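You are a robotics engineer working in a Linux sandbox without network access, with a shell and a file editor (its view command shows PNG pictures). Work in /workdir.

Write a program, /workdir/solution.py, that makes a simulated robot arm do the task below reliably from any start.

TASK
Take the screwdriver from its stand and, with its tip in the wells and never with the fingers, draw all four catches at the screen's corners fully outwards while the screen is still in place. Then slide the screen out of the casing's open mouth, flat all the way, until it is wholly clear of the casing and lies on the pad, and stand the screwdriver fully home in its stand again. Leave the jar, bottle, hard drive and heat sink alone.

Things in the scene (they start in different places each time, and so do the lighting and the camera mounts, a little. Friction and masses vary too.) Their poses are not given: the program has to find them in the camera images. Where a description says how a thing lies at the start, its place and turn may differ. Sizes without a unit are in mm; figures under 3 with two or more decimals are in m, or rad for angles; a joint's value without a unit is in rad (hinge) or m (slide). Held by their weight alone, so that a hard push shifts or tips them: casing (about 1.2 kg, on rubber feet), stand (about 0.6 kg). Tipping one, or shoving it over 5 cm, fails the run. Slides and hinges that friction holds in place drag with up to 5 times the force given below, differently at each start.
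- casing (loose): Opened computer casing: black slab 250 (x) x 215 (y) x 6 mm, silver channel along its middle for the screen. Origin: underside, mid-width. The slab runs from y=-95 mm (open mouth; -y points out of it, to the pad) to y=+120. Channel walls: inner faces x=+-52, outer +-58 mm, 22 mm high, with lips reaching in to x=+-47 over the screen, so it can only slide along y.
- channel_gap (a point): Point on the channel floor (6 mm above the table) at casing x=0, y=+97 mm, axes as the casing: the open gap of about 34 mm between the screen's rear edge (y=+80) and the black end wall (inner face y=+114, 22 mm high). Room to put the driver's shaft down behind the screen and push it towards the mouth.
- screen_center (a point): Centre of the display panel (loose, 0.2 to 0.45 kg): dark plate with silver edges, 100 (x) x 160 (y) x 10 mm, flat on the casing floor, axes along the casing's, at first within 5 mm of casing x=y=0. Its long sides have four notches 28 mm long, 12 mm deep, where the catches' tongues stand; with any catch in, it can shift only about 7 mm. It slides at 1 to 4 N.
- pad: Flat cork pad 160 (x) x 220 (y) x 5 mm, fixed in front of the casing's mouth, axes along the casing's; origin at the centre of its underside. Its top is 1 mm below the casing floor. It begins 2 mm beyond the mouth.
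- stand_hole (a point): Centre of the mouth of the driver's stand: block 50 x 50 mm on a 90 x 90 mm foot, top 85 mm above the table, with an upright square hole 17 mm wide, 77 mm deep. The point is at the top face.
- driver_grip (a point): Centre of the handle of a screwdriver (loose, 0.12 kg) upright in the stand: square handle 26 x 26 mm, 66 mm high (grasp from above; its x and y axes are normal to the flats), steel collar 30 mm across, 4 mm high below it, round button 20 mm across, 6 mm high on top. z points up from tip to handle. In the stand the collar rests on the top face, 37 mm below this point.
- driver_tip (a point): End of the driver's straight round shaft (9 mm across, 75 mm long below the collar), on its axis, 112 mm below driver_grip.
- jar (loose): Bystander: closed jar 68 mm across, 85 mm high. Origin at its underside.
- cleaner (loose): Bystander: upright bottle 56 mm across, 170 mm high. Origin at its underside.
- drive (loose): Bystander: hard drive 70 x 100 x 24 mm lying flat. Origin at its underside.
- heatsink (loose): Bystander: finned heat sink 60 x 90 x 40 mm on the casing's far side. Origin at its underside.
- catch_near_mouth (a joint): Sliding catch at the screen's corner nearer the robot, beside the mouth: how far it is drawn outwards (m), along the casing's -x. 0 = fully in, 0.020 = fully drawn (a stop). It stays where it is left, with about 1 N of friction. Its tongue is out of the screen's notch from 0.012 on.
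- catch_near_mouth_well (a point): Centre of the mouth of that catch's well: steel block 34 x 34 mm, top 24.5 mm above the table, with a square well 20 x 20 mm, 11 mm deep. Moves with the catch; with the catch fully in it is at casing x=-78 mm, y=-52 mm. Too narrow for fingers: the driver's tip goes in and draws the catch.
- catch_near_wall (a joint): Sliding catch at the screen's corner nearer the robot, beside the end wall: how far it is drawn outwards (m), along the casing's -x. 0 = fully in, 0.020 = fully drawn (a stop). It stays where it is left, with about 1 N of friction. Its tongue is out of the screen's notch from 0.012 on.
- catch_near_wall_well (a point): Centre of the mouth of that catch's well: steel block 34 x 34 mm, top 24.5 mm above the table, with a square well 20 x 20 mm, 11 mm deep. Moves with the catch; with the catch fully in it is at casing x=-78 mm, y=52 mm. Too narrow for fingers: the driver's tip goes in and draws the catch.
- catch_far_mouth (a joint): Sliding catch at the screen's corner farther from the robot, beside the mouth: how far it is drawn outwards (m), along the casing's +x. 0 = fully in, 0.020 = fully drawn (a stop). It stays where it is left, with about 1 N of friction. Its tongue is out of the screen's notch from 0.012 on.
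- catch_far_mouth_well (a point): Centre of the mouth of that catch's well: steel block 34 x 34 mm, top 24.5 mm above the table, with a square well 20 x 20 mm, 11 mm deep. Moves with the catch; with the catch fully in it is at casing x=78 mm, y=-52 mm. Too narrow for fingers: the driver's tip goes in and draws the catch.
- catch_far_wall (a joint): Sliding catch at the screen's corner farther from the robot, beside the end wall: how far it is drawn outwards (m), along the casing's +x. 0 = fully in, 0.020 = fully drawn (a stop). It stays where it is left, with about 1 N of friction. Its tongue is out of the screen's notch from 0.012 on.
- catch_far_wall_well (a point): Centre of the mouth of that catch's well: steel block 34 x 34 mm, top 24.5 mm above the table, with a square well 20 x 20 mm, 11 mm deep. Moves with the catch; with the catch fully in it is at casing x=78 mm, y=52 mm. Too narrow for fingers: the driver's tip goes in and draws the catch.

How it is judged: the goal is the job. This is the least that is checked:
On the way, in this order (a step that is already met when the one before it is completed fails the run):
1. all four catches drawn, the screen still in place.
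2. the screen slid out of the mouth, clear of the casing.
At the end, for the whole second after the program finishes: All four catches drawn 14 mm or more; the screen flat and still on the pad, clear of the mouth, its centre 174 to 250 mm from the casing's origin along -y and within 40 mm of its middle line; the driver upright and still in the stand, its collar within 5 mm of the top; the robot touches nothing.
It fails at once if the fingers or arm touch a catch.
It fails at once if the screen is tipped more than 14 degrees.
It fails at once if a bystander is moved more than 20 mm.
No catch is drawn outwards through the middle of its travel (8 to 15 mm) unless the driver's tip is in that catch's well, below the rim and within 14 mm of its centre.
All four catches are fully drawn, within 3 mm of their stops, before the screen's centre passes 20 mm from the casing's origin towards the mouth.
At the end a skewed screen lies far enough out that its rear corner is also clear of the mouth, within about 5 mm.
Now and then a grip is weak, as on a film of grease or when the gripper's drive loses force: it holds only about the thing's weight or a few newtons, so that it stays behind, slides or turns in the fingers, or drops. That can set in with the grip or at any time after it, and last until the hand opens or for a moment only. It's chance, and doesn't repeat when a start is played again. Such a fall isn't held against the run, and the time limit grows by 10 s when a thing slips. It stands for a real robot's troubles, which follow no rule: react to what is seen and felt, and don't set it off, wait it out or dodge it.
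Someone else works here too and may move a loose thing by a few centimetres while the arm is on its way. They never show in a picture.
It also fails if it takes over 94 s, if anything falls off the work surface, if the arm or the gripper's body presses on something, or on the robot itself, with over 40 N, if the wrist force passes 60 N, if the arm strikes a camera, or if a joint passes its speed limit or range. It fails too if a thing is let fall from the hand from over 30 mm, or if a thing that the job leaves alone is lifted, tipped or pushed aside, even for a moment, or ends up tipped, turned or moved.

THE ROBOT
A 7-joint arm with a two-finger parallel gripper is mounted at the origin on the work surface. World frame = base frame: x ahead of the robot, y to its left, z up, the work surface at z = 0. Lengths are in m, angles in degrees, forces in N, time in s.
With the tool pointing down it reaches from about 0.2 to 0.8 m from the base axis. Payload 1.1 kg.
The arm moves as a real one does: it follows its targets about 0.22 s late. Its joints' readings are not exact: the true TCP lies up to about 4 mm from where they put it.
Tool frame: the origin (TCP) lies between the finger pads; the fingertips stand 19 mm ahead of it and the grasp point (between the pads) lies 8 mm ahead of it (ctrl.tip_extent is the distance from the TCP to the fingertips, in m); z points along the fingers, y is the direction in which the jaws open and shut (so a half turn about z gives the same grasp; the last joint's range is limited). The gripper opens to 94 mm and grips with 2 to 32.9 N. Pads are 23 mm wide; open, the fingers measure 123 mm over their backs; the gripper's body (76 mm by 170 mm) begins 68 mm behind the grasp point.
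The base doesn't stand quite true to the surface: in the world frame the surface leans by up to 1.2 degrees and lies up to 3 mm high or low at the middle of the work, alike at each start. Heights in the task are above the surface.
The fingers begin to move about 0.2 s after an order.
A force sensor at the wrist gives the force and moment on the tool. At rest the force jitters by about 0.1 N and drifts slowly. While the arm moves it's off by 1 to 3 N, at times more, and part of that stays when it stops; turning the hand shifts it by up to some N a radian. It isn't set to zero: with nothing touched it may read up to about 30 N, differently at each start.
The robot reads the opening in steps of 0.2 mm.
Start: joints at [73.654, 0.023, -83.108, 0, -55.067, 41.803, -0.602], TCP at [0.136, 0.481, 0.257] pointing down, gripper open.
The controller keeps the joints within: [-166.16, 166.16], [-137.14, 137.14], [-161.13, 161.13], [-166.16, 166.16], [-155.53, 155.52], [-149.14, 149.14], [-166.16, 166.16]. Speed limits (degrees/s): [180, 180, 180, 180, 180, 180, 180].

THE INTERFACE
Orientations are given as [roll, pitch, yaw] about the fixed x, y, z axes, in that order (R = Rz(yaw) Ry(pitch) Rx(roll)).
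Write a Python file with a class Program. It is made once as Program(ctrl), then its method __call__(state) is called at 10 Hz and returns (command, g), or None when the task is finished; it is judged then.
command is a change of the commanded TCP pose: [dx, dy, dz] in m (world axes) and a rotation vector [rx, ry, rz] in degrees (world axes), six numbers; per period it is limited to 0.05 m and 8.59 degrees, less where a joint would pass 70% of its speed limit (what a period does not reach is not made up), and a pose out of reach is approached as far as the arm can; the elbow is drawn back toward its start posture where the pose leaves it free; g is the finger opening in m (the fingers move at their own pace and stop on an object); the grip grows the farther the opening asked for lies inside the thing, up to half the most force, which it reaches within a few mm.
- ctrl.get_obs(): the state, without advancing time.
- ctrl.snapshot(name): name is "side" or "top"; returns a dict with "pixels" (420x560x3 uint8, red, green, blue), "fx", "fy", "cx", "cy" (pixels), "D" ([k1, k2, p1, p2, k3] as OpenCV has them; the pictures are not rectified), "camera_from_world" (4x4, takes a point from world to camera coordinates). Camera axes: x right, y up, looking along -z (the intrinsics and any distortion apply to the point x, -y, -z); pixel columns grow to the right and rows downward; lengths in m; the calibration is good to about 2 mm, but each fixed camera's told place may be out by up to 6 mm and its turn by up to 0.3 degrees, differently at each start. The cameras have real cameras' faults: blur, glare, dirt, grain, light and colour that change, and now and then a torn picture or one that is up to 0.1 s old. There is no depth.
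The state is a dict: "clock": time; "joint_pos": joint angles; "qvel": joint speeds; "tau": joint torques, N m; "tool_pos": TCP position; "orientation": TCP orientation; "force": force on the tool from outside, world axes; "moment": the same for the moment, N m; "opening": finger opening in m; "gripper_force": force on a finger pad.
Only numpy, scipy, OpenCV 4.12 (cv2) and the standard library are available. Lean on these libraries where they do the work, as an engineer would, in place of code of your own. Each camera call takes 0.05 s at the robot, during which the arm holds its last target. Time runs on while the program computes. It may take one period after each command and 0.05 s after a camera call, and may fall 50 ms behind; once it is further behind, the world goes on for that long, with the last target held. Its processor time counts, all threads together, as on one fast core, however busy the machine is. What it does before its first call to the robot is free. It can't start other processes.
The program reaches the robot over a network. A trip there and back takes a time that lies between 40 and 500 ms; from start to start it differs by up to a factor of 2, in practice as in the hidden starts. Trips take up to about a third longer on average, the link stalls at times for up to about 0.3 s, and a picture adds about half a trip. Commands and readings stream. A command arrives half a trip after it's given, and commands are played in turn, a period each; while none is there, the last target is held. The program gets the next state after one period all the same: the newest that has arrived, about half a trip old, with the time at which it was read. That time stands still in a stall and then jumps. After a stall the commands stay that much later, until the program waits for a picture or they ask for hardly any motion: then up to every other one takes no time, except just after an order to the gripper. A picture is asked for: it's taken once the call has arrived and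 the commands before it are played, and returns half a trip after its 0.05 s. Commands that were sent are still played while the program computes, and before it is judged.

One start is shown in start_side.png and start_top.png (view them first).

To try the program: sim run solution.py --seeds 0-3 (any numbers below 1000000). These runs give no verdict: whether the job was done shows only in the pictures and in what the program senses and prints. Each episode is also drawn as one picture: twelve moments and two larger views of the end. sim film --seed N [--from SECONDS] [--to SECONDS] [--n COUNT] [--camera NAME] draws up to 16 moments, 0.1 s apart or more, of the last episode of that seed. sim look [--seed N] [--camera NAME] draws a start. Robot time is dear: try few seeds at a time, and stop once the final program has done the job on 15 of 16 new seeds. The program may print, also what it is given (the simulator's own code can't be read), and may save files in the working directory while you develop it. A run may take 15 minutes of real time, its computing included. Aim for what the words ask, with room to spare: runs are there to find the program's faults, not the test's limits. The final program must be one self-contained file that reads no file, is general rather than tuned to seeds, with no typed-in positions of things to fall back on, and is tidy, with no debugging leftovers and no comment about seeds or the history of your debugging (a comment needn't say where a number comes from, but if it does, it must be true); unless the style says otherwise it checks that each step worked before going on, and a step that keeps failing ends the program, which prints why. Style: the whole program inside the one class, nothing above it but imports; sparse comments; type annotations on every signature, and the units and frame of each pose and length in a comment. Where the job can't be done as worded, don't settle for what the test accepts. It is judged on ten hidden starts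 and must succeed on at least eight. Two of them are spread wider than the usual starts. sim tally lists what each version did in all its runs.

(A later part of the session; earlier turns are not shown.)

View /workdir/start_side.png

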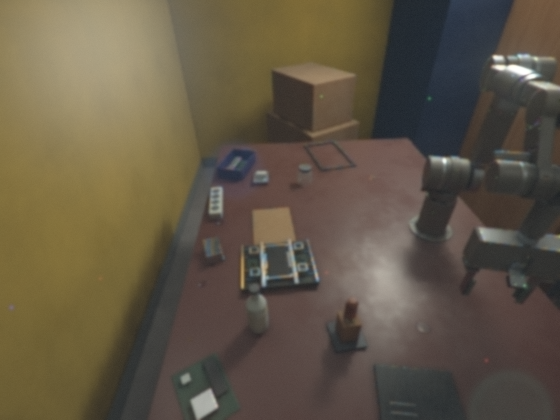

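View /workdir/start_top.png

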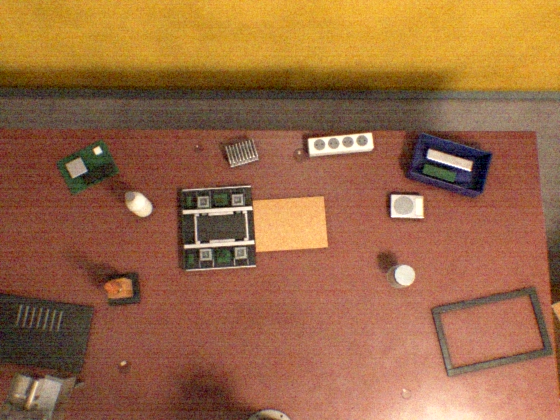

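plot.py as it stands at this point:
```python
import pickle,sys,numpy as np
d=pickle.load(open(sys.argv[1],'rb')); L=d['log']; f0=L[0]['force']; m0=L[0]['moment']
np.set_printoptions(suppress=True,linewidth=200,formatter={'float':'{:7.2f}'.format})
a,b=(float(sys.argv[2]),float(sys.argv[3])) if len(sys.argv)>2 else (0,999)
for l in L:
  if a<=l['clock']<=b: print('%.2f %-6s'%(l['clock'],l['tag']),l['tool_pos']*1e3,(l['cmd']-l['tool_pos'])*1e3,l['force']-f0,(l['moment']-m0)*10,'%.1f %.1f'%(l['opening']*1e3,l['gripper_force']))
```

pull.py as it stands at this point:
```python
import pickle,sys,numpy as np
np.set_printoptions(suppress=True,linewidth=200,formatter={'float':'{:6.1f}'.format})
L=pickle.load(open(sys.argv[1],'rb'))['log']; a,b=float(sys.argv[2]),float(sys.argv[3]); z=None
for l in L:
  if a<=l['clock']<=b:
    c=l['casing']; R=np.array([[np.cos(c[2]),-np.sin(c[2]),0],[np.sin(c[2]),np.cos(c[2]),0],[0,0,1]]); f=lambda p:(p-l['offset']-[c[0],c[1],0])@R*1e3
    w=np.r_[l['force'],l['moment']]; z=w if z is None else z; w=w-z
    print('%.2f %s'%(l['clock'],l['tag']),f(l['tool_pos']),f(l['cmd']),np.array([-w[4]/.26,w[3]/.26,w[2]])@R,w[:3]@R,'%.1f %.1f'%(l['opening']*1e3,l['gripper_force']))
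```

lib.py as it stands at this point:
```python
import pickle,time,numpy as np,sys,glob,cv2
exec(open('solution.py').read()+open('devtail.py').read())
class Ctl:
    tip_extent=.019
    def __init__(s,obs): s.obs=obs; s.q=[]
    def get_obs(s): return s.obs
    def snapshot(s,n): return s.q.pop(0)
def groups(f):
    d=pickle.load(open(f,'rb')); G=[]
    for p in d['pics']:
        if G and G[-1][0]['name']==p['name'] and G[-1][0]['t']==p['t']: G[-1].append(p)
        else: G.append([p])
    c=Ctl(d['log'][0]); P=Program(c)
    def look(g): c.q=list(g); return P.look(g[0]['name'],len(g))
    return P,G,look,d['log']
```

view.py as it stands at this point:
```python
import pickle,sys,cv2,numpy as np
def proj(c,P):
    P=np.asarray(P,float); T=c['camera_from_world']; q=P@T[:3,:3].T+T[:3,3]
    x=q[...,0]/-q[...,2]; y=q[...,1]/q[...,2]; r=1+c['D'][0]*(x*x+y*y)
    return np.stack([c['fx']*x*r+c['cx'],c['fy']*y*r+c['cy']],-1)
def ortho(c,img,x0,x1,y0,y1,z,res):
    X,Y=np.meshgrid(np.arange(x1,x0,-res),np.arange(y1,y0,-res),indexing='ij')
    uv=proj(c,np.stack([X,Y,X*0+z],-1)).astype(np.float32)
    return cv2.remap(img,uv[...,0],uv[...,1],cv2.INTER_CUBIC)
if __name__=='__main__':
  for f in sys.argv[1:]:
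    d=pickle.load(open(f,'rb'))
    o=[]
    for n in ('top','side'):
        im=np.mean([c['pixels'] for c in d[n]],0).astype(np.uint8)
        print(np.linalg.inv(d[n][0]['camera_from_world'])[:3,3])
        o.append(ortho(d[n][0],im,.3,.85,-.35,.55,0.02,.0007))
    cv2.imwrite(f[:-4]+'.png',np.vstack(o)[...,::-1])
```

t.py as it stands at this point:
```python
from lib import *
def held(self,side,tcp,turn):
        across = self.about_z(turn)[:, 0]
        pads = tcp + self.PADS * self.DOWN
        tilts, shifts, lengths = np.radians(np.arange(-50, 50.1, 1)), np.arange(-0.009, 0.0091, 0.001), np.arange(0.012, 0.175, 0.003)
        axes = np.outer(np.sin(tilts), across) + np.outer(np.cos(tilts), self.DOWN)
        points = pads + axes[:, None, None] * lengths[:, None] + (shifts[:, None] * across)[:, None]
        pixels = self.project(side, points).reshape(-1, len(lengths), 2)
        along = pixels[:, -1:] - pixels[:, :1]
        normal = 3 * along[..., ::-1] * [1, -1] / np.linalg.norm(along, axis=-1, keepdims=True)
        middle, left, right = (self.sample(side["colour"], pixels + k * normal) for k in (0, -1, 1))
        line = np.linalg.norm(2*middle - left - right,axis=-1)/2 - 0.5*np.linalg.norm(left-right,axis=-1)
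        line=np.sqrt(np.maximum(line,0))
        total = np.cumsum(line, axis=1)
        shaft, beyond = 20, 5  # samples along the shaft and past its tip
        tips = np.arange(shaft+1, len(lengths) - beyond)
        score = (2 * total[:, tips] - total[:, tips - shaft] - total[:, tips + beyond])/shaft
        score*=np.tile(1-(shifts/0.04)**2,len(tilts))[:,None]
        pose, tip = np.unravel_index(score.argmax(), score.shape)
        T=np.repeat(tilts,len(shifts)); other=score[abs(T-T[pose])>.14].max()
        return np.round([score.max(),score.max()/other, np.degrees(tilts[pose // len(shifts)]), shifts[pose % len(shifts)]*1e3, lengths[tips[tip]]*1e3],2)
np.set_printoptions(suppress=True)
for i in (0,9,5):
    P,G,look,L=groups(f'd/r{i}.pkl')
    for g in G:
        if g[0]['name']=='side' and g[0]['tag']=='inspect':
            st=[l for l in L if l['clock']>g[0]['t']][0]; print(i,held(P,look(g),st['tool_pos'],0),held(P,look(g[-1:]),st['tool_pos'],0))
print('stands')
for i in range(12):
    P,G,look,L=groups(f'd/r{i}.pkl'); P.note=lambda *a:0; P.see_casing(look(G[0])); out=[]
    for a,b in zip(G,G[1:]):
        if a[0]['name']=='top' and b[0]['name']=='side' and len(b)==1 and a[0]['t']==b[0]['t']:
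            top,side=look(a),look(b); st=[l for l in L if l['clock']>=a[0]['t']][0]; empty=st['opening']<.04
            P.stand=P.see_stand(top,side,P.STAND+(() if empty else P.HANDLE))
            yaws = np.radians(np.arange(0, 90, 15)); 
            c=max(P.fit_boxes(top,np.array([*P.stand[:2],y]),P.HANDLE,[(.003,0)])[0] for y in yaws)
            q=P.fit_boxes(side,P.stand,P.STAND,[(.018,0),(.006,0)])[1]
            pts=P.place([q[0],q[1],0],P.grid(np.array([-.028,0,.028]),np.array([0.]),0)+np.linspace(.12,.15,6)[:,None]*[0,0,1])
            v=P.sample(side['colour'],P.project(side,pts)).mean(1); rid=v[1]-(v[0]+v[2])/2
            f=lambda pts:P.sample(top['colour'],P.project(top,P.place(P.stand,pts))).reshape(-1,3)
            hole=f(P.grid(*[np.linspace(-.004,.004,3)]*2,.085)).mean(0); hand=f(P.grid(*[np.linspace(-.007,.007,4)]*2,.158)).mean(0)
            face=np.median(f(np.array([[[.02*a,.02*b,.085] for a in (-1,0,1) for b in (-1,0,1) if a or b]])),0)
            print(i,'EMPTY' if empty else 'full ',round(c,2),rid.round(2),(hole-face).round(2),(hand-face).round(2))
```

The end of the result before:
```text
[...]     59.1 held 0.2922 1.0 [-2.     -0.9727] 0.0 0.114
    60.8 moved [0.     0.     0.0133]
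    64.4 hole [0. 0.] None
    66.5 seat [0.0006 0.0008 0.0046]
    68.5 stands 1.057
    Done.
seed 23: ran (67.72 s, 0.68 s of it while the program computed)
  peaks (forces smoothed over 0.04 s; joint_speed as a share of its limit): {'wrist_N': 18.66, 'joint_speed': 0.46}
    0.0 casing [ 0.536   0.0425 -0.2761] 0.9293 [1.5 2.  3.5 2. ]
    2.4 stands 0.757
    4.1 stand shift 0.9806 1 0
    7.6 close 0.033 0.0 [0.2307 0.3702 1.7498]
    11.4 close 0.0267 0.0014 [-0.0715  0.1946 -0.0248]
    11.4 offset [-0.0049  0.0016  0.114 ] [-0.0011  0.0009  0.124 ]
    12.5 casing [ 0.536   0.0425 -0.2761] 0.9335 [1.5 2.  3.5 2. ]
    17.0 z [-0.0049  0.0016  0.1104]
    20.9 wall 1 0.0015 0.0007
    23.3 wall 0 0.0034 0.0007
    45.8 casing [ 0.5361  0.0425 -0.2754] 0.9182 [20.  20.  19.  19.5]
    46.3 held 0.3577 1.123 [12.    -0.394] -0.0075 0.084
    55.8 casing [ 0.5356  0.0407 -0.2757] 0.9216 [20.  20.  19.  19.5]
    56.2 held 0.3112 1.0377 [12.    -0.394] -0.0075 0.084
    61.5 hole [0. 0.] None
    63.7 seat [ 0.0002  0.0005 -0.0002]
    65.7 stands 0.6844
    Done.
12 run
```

```bash
cd /workdir; python3 plot.py d/r15.pkl 13 14.6| sed 's/  */ /g'; python3 plot.py d/r19.pkl 11.3 12.7| sed 's/  */ /g';  python3 pull.py d/r20.pkl 21.8 27.3| sed 's/  */ /g' | awk 'NR<10||NR>28&&NR%2'; cat > t.py <<'E'
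from lib import *
from view import proj
o=[]
for i in (13,14,15,18,21,23,20):
    P,G,look,L=groups(f'd/r{i}.pkl')
    for g in [g for g in G if g[0]['name']=='side' and g[0]['tag']=='inspect'][:2]:
        c=g[0]; st=[l for l in L if l['clock']>g[0]['t']][0]
        uv=proj(c,st['tool_pos']-[0,0,.05]); a=cv2.getRectSubPix(c['pixels'],(70,70),tuple(uv)).astype(float); a=(a/np.percentile(a,99)*255).clip(0,255).astype(np.uint8)
        a=cv2.resize(a,(280,280),interpolation=cv2.INTER_CUBIC)
        for z in (.008,.114): cv2.circle(a,tuple(((proj(c,st['tool_pos']-[0,0,z])-uv)*4+139.5).astype(int)),2,(0,255,255),-1)
        o.append(a)
cv2.imwrite('x.png',np.vstack([np.hstack(o[:7]),np.hstack(o[7:14])])[...,::-1])
E
python3 t.py; sim tally | tail -3
```

View /workdir/x.png

```text
13.08 take [ 566.36 320.14 127.71] [ -0.42 -0.23 -0.47] [ 0.24 0.04 0.36] [ -0.04 -0.48 0.04] 33.4 0.1
13.18 take [ 566.39 320.09 127.71] [ -0.45 -0.18 -0.47] [ 0.29 0.01 0.39] [ -0.09 -0.45 0.02] 30.4 0.1
13.28 take [ 566.39 320.09 127.71] [ -0.45 -0.18 -0.47] [ 0.22 0.03 0.38] [ 0.05 -0.44 -0.01] 27.3 0.1
13.38 take [ 566.38 320.08 127.72] [ -0.44 -0.17 -0.48] [ -0.26 0.03 0.17] [ 0.27 0.37 -0.03] 25.9 16.4
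13.48 take [ 566.37 320.09 127.71] [ -0.43 -0.17 -0.48] [ -0.05 0.12 0.51] [ 0.00 0.27 -0.00] 25.9 16.4
13.58 take [ 566.37 320.09 127.71] [ -0.43 -0.18 -0.48] [ -0.21 -0.00 0.40] [ 0.07 0.32 -0.01] 25.9 7.0
13.68 take [ 566.37 320.09 127.71] [ -0.43 -0.17 5.00] [ -0.05 0.05 0.34] [ 0.12 0.29 -0.01] 25.9 6.2
13.78 take [ 566.35 320.07 127.71] [ -0.29 -0.11 10.32] [ 0.37 0.20 0.49] [ 0.45 -0.61 -0.07] 25.9 6.2
13.88 take [ 565.39 319.54 127.71] [ 0.87 0.50 19.69] [ 0.03 0.09 -0.91] [ 0.05 -0.40 0.01] 25.9 6.2
13.98 take [ 564.57 319.08 130.51] [ 1.81 1.01 22.21] [ -0.12 0.33 -1.04] [ -0.09 -0.61 0.00] 25.9 6.2
14.08 inspect [ 564.99 319.32 137.01] [ 1.38 0.77 20.30] [ -0.33 0.32 -0.39] [ 0.05 0.14 -0.05] 25.9 6.2
14.18 inspect [ 565.98 319.87 145.65] [ 0.40 0.22 25.47] [ 0.10 -0.39 -0.78] [ 0.03 0.12 -0.05] 25.9 6.2
14.28 inspect [ 566.25 320.02 153.96] [ 0.12 0.07 40.17] [ 0.54 0.03 -0.56] [ -0.03 -0.05 0.03] 25.9 6.2
14.38 inspect [ 566.15 319.96 165.60] [ 0.22 0.12 60.76] [ 1.00 0.36 -0.81] [ 0.00 -0.30 -0.01] 25.9 6.2
14.48 inspect [ 566.28 320.04 184.45] [ 0.09 0.05 74.12] [ -0.90 0.28 -0.44] [ 0.01 0.02 -0.00] 18.5 0.0
14.58 inspect [ 566.96 320.42 210.66] [ -0.59 -0.33 70.93] [ -1.02 -0.38 -0.62] [ 0.00 -0.10 0.05] 11.1 0.0
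11.37 take [ 463.50 430.07 132.51] [ -1.07 0.42 -0.85] [ -0.87 0.06 -0.37] [ 0.44 0.17 0.81] 29.1 0.2
11.47 take [ 463.33 430.26 132.54] [ -0.90 0.22 -0.88] [ -0.57 -0.00 -0.16] [ 0.40 0.02 0.83] 26.1 0.2
11.57 take [ 462.99 430.69 132.56] [ -0.55 -0.21 -0.90] [ 0.46 -0.88 0.51] [ -1.70 -2.64 0.83] 25.9 16.4
11.67 take [ 462.86 431.02 132.59] [ -0.43 -0.53 -0.93] [ 0.10 0.91 0.36] [ 0.96 -1.03 0.75] 25.9 12.3
11.77 take [ 462.63 431.28 132.55] [ -0.19 -0.79 -0.89] [ 0.17 0.17 -0.22] [ 0.52 -1.54 0.74] 25.9 5.1
11.87 take [ 462.56 431.36 132.55] [ -0.13 -0.87 4.58] [ 0.23 0.18 -0.04] [ 0.65 -1.61 0.77] 25.9 5.1
11.97 take [ 462.55 431.37 132.56] [ -0.08 -0.65 9.89] [ 0.38 0.12 -0.20] [ 0.69 -1.70 0.80] 25.9 5.1
12.07 take [ 462.05 430.93 133.47] [ 0.48 0.20 18.35] [ 0.01 0.81 -0.90] [ 1.23 -1.70 0.82] 25.9 5.1
12.17 take [ 460.53 429.53 135.63] [ 2.04 1.83 21.51] [ 0.36 0.24 -1.22] [ 1.43 -2.31 0.83] 25.9 5.1
12.27 inspect [ 460.53 429.57 142.45] [ 2.03 1.79 20.40] [ -0.67 -0.02 -1.64] [ 0.88 -0.65 0.88] 25.9 5.1
12.37 inspect [ 461.40 430.36 150.63] [ 1.16 0.99 29.36] [ -1.34 0.38 -1.44] [ -0.07 0.70 0.84] 25.9 5.1
12.47 inspect [ 461.94 430.86 158.10] [ 0.62 0.50 50.47] [ -1.13 -0.10 -0.94] [ 0.01 0.64 0.84] 25.9 5.1
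12.57 inspect [ 461.95 430.88 169.52] [ 0.61 0.48 79.05] [ -0.19 0.01 -1.72] [ 0.18 0.44 0.87] 25.9 5.1
12.67 inspect [ 462.23 431.13 189.87] [ 0.33 0.23 87.27] [ -1.20 -0.93 -1.19] [ 0.17 0.39 0.75] 16.1 0.0
21.85 cal [ 10.1 50.5 20.4] [ 10.0 50.0 13.0] [ 0.0 0.0 0.0] [ 0.0 0.0 0.0] 25.9 16.4
21.95 cal [ 10.1 50.5 17.9] [ 10.0 50.0 10.5] [ -0.0 -0.0 -0.4] [ -0.7 -0.2 -0.4] 25.9 16.4
22.05 cal [ 10.1 50.5 15.4] [ 10.0 50.0 8.0] [ 0.0 0.0 0.1] [ -0.3 0.3 0.1] 25.9 16.4
22.15 cal [ 10.1 50.5 12.9] [ 10.0 50.0 5.5] [ -0.3 -0.0 3.9] [ -0.9 0.3 3.9] 25.9 16.4
22.25 cal [ 10.3 50.6 11.4] [ 10.0 50.0 26.9] [ -1.2 -0.0 4.4] [ -1.4 0.0 4.4] 25.9 16.5
22.35 cal [ 10.2 50.6 10.6] [ 10.0 50.0 26.9] [ -0.4 -0.1 2.7] [ -0.8 -0.2 2.7] 25.9 16.4
22.45 cal [ 8.3 50.0 11.4] [ 10.0 50.0 26.9] [ -0.1 -0.0 -0.6] [ -0.2 -0.3 -0.6] 25.9 16.4
22.55 cal [ 7.9 49.9 19.2] [ 11.4 53.8 29.9] [ -0.0 0.0 0.3] [ -0.0 0.1 0.3] 25.9 16.4
22.65 cal [ 9.4 50.6 24.7] [ 15.5 65.1 29.7] [ 0.0 -0.0 -0.4] [ -0.1 0.2 -0.4] 25.9 16.5
24.65 cal [ 28.1 99.6 10.7] [ 28.0 100.1 9.5] [ 0.0 0.0 -0.5] [ -0.3 0.2 -0.5] 25.9 16.5
24.85 cal [ 28.0 100.0 10.2] [ 28.0 102.3 9.5] [ 0.0 -0.0 -0.5] [ -0.2 -0.1 -0.5] 25.9 16.5
25.05 cal [ 27.2 102.0 9.1] [ 28.0 104.5 9.5] [ 0.0 0.0 -0.4] [ -0.6 0.1 -0.4] 25.9 16.5
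25.25 cal [ 26.5 103.8 7.9] [ 28.0 106.7 9.5] [ 0.0 0.0 -0.2] [ -0.3 -0.1 -0.2] 25.9 16.4
25.45 cal [ 26.8 106.1 8.6] [ 28.0 108.9 9.5] [ 0.0 0.0 -0.3] [ -0.2 -0.4 -0.3] 25.9 16.5
25.65 cal [ 27.9 108.7 9.9] [ 28.0 111.1 9.5] [ -0.0 -0.0 -0.7] [ -0.5 -0.3 -0.7] 25.9 16.4
25.85 cal [ 28.0 110.9 10.2] [ 28.0 113.3 9.5] [ -0.0 -0.3 -0.6] [ -0.4 -0.4 -0.6] 25.9 16.4
26.05 cal [ 28.2 112.7 10.2] [ 28.0 115.5 9.5] [ -0.0 -0.3 -0.5] [ -0.2 -0.7 -0.5] 25.9 16.5
26.25 cal [ 28.2 115.0 10.3] [ 28.0 117.7 9.5] [ -0.0 -0.3 -0.0] [ -0.6 -0.2 -0.0] 25.9 16.4
26.45 cal [ 28.3 117.2 10.3] [ 28.0 119.9 9.5] [ -0.0 -0.3 -0.4] [ -0.3 -0.3 -0.4] 25.9 16.5
26.65 cal [ 28.3 119.4 10.3] [ 28.0 122.1 9.5] [ -0.1 -0.3 -0.4] [ -0.4 -0.2 -0.4] 25.9 16.4
26.85 cal [ 28.2 121.6 10.3] [ 28.0 124.3 9.5] [ -0.0 -0.3 -0.4] [ -0.3 -0.3 -0.4] 25.9 16.5
27.05 cal [ 28.2 123.8 10.3] [ 28.0 126.0 9.5] [ -0.0 -0.3 -0.5] [ -0.3 -0.2 -0.5] 25.9 16.5
27.25 cal [ 28.2 125.6 10.3] [ 28.1 125.7 14.8] [ 0.0 -0.3 -0.5] [ -0.3 -0.5 -0.5] 25.9 16.4
version 6, dev.py: 3 runs, on seeds 0,5,9; peak wrist force 24 N, highest fall 0 mm, largest shift of a thing to be left alone 0 mm
version 7, dev.py: 12 runs, on seeds 12-23; peak wrist force 21 N, highest fall 1 mm, largest shift of a thing to be left alone 0 mm
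The program as it stands hasn't run.
```

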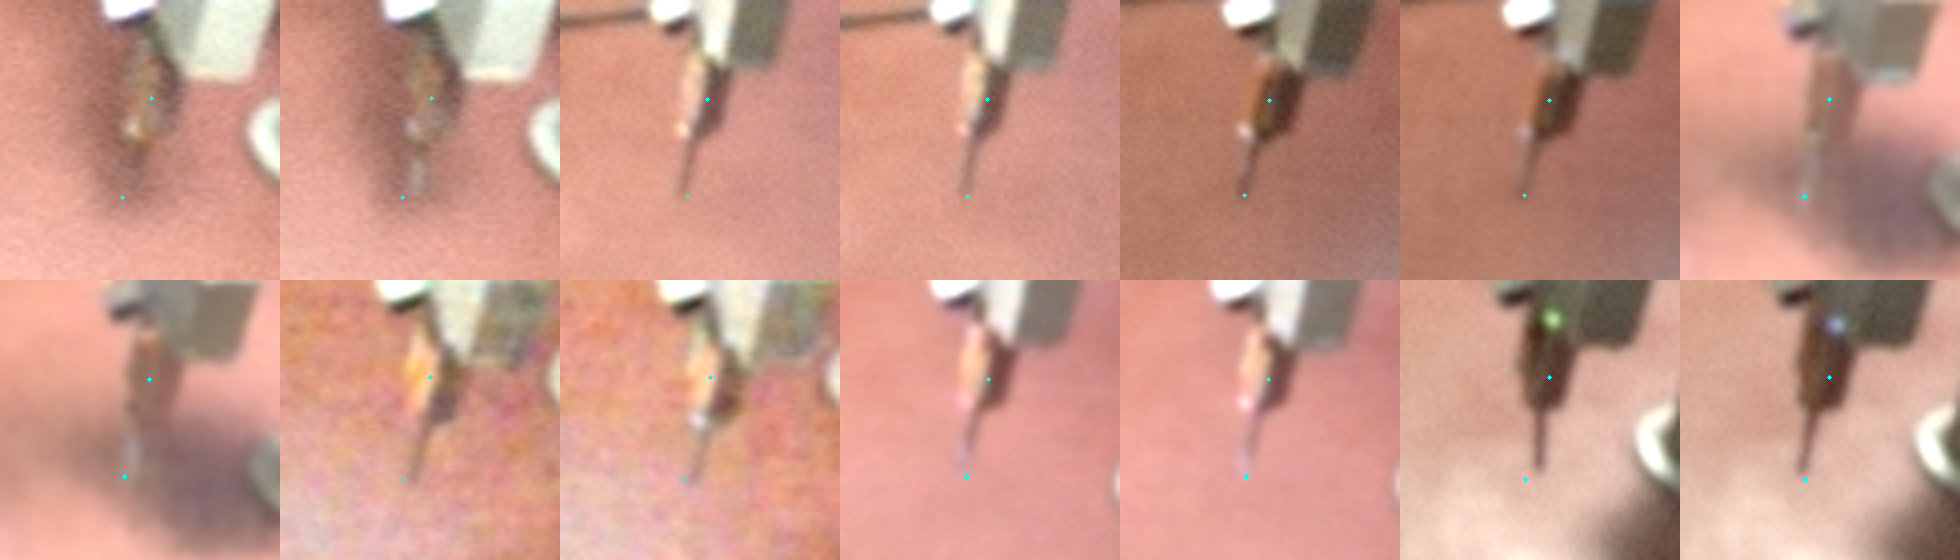

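```bash
cd /workdir; cat > t.py <<'E'
from lib import *
def held(self,side,tcp,bias):
        across = np.array([1.,0,0])
        tilts, lengths = np.radians(np.arange(-50, 50.1, .5)), np.arange(0.048, 0.16, 0.002)
        pads = tcp + self.PADS * self.DOWN + bias
        axes = np.outer(np.sin(tilts), across) + np.outer(np.cos(tilts), self.DOWN)
        pixels = self.project(side, pads + axes[:, None] * lengths[:, None])
        along = pixels[:, -1:] - pixels[:, :1]
        normal = 3 * along[..., ::-1] * [1, -1] / np.linalg.norm(along, axis=-1, keepdims=True)
        left, middle, right = (self.sample(side["colour"], pixels + k * normal) for k in (-1, 0, 1))
        line = np.linalg.norm(2 * middle - left - right, axis=-1) - np.linalg.norm(left - right, axis=-1)
        line=cv2.GaussianBlur(line,(0,0),1.5)
        line=np.clip(line,0,.25)
        base=np.percentile(line,75)+.02
        total = np.cumsum(line-base, axis=1)[:,14:]
        best, tip = np.unravel_index(total.argmax(), total.shape)
        return np.round([total.max(),total[abs(tilts-tilts[best])>.1].max(),np.degrees(tilts[best]),lengths[14+tip]*1e3],2)
np.set_printoptions(suppress=True)
for i in [0,5,9]+list(range(12,24)):
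    P,G,look,L=groups(f'd/r{i}.pkl'); N={}; P.note=lambda *a:N.update({a[0]:a}); P.see_casing(look(G[0])); top,side=look(G[2]),look(G[3])
    P.stand=P.see_stand(top,side,P.STAND+P.HANDLE); foot,seen=P.locate_stand(top,side)
    ends=N['stereo'][2]; home=[l for l in L if l['tag']=='cal'][0]['offset'][:2]+seen[:2]; bias=np.r_[ends[1][0]-home[0],0,0]
    for g in G:
        if g[0]['name']=='side' and g[0]['tag']=='inspect':
            st=[l for l in L if l['clock']>g[0]['t']][0]; print(i,len(g),held(P,look(g),st['tool_pos'],0),held(P,look(g),st['tool_pos'],bias),bias[0].round(4))
# vertical touches
R=[]
for i in [0,5,9]+list(range(12,24)):
    L=pickle.load(open(f'd/r{i}.pkl','rb'))['log']; k=3; o=[]
    while k<len(L)-4:
        if L[k]['tag'][:2] in('ca','in','pu') and L[k]['tag'][:4] not in ('pull','insp') and L[k]['force'][2]-L[k-3]['force'][2]>1.6 and L[k]['cmd'][2]<L[k-1]['cmd'][2]+1e-6 and L[k+1]['cmd'][2]>L[k]['cmd'][2]+.004:
            o.append('%.1f/%.0f'%(1e3*(L[k]['tool_pos'][2]-min(l['tool_pos'][2] for l in L[k:k+4])),max(l['force'][2] for l in L[k:k+4])-L[k-3]['force'][2])); k+=8
        k+=1
    print(i,*o)
E
python3 t.py
```

```text
0 3 [  2.81   0.08  -1.5  118.  ] [  2.85   0.01   1.   118.  ] -0.0041
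0 3 [  3.1  -0.   -2.  116. ] [  3.09  -0.16   1.   114.  ] -0.0041
5 3 [  6.25  -0.19  -1.   118.  ] [  6.17  -0.17  -2.   118.  ] 0.0011
5 3 [  7.09  -0.17  -2.   118.  ] [  7.07  -0.17  -2.5  118.  ] 0.0011
5 3 [  6.23  -0.16  -2.   114.  ] [  6.2   -0.16  -3.   114.  ] 0.0011
5 3 [  5.18  -0.03  -9.5  112.  ] [  5.31  -0.03 -10.5  114.  ] 0.0011
9 3 [  3.24  -0.22   0.5  120.  ] [  3.21  -0.21   1.   120.  ] -0.0005
9 3 [  2.36  -0.18  -0.5  120.  ] [  2.33  -0.17   0.   120.  ] -0.0005
12 1 [  4.45  -0.06   0.   110.  ] [  4.27   0.04   1.   110.  ] -0.0012
12 1 [  1.91  -0.18  -0.5  112.  ] [  1.81  -0.14   0.5  112.  ] -0.0012
13 1 [  1.07  -0.06   0.   104.  ] [  1.05   0.03   1.5  104.  ] -0.0025
13 1 [  3.39  -0.17  -4.   112.  ] [  3.2   -0.12  -2.5  112.  ] -0.0025
14 1 [  3.25   0.11   4.   112.  ] [  3.4   -0.09   1.   112.  ] 0.004
14 1 [  2.32   0.02   3.   108.  ] [  2.48  -0.13   0.   106.  ] 0.004
15 1 [  2.82  -0.13   1.5  114.  ] [  2.64  -0.01  -0.5  114.  ] 0.0027
15 1 [  2.45  -0.15   1.5  112.  ] [  2.32  -0.01   0.   112.  ] 0.0027
16 1 [  3.26   0.29   5.   100.  ] [  3.83  -0.1    1.   100.  ] 0.0054
16 1 [  5.04   0.09   4.5  102.  ] [  5.55  -0.13   0.   102.  ] 0.0054
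17 1 [  2.99   0.68  -0.5  106.  ] [  2.71   0.66  -3.5  108.  ] 0.0039
17 1 [  5.     0.62  -1.   110.  ] [  4.71   0.71  -4.   110.  ] 0.0039
18 1 [  2.39  -0.2    0.5  124.  ] [  2.43  -0.21   0.   124.  ] 0.0007
18 1 [  2.16  -0.12  -1.5  116.  ] [  2.19  -0.13  -2.   116.  ] 0.0007
19 1 [  5.95   0.15   3.5  116.  ] [  6.4  -0.2   1.  116. ] 0.0032
19 1 [  6.05  -0.1    2.5  116.  ] [  6.26  -0.26   0.   116.  ] 0.0032
20 3 [  5.25   2.71  -5.   104.  ] [  5.54   0.17 -13.   106.  ] 0.0104
20 1 [  5.39   2.69   4.   106.  ] [  5.8    0.07  -3.5  108.  ] 0.0104
20 1 [  4.44   2.62   2.   106.  ] [  5.31  -0.11  -5.5  110.  ] 0.0104
21 1 [  0.72   0.64 -49.   152.  ] [ 0.92  0.5  -1.5  96.  ] -0.0046
21 1 [  2.1    1.02  -3.5  120.  ] [  1.7    1.21   0.   118.  ] -0.0046
22 1 [  3.04  -0.22  -0.5  112.  ] [  2.94  -0.19   0.5  112.  ] -0.0012
22 1 [  2.26  -0.2   -2.5  116.  ] [  2.25  -0.26  -2.   116.  ] -0.0012
23 1 [  2.55  -0.04   4.5  104.  ] [  2.45   0.11   6.5  104.  ] -0.0028
23 1 [  2.76  -0.19   3.5  114.  ] [  2.74  -0.12   5.5  114.  ] -0.0028
0 0.3/25 1.3/11 0.8/11 0.1/16 1.4/13 0.3/21
5 0.2/20 1.3/13 1.0/12 0.0/13 1.5/14 0.3/15
9 0.1/14 0.2/11 0.1/11 0.0/10 0.1/15 0.2/14
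12 0.1/13 0.1/15 0.9/12 0.1/15 0.7/18 0.2/14
13 0.2/18 0.2/16 0.1/13 0.1/13 0.3/19 0.3/15
14 0.1/18 0.1/16 0.1/13 0.4/15 0.9/13 0.1/14
15 0.2/17 0.2/14 0.1/14 0.2/15 0.5/16 0.1/15
16 0.2/18 0.1/15 0.0/10 0.0/17 0.6/19 0.1/14
17 0.3/18 0.2/14 0.1/14 1.5/15 0.7/17 0.2/15
18 0.2/19 1.3/11 1.2/14 0.1/14 1.5/14 0.4/19
19 0.3/20 0.2/15 0.1/12 0.4/14 0.8/13 0.2/13
20 2.4/4 0.1/14 0.1/15 0.1/13 1.4/15 0.7/17 0.3/16
21 0.1/15 0.2/15 0.1/10 0.1/12 1.1/11 0.2/14
22 0.1/17 0.1/13 0.1/11 0.1/16 0.6/13 0.2/13
23 0.2/20 0.1/13 0.0/10 0.0/13 0.7/16 0.1/14
```

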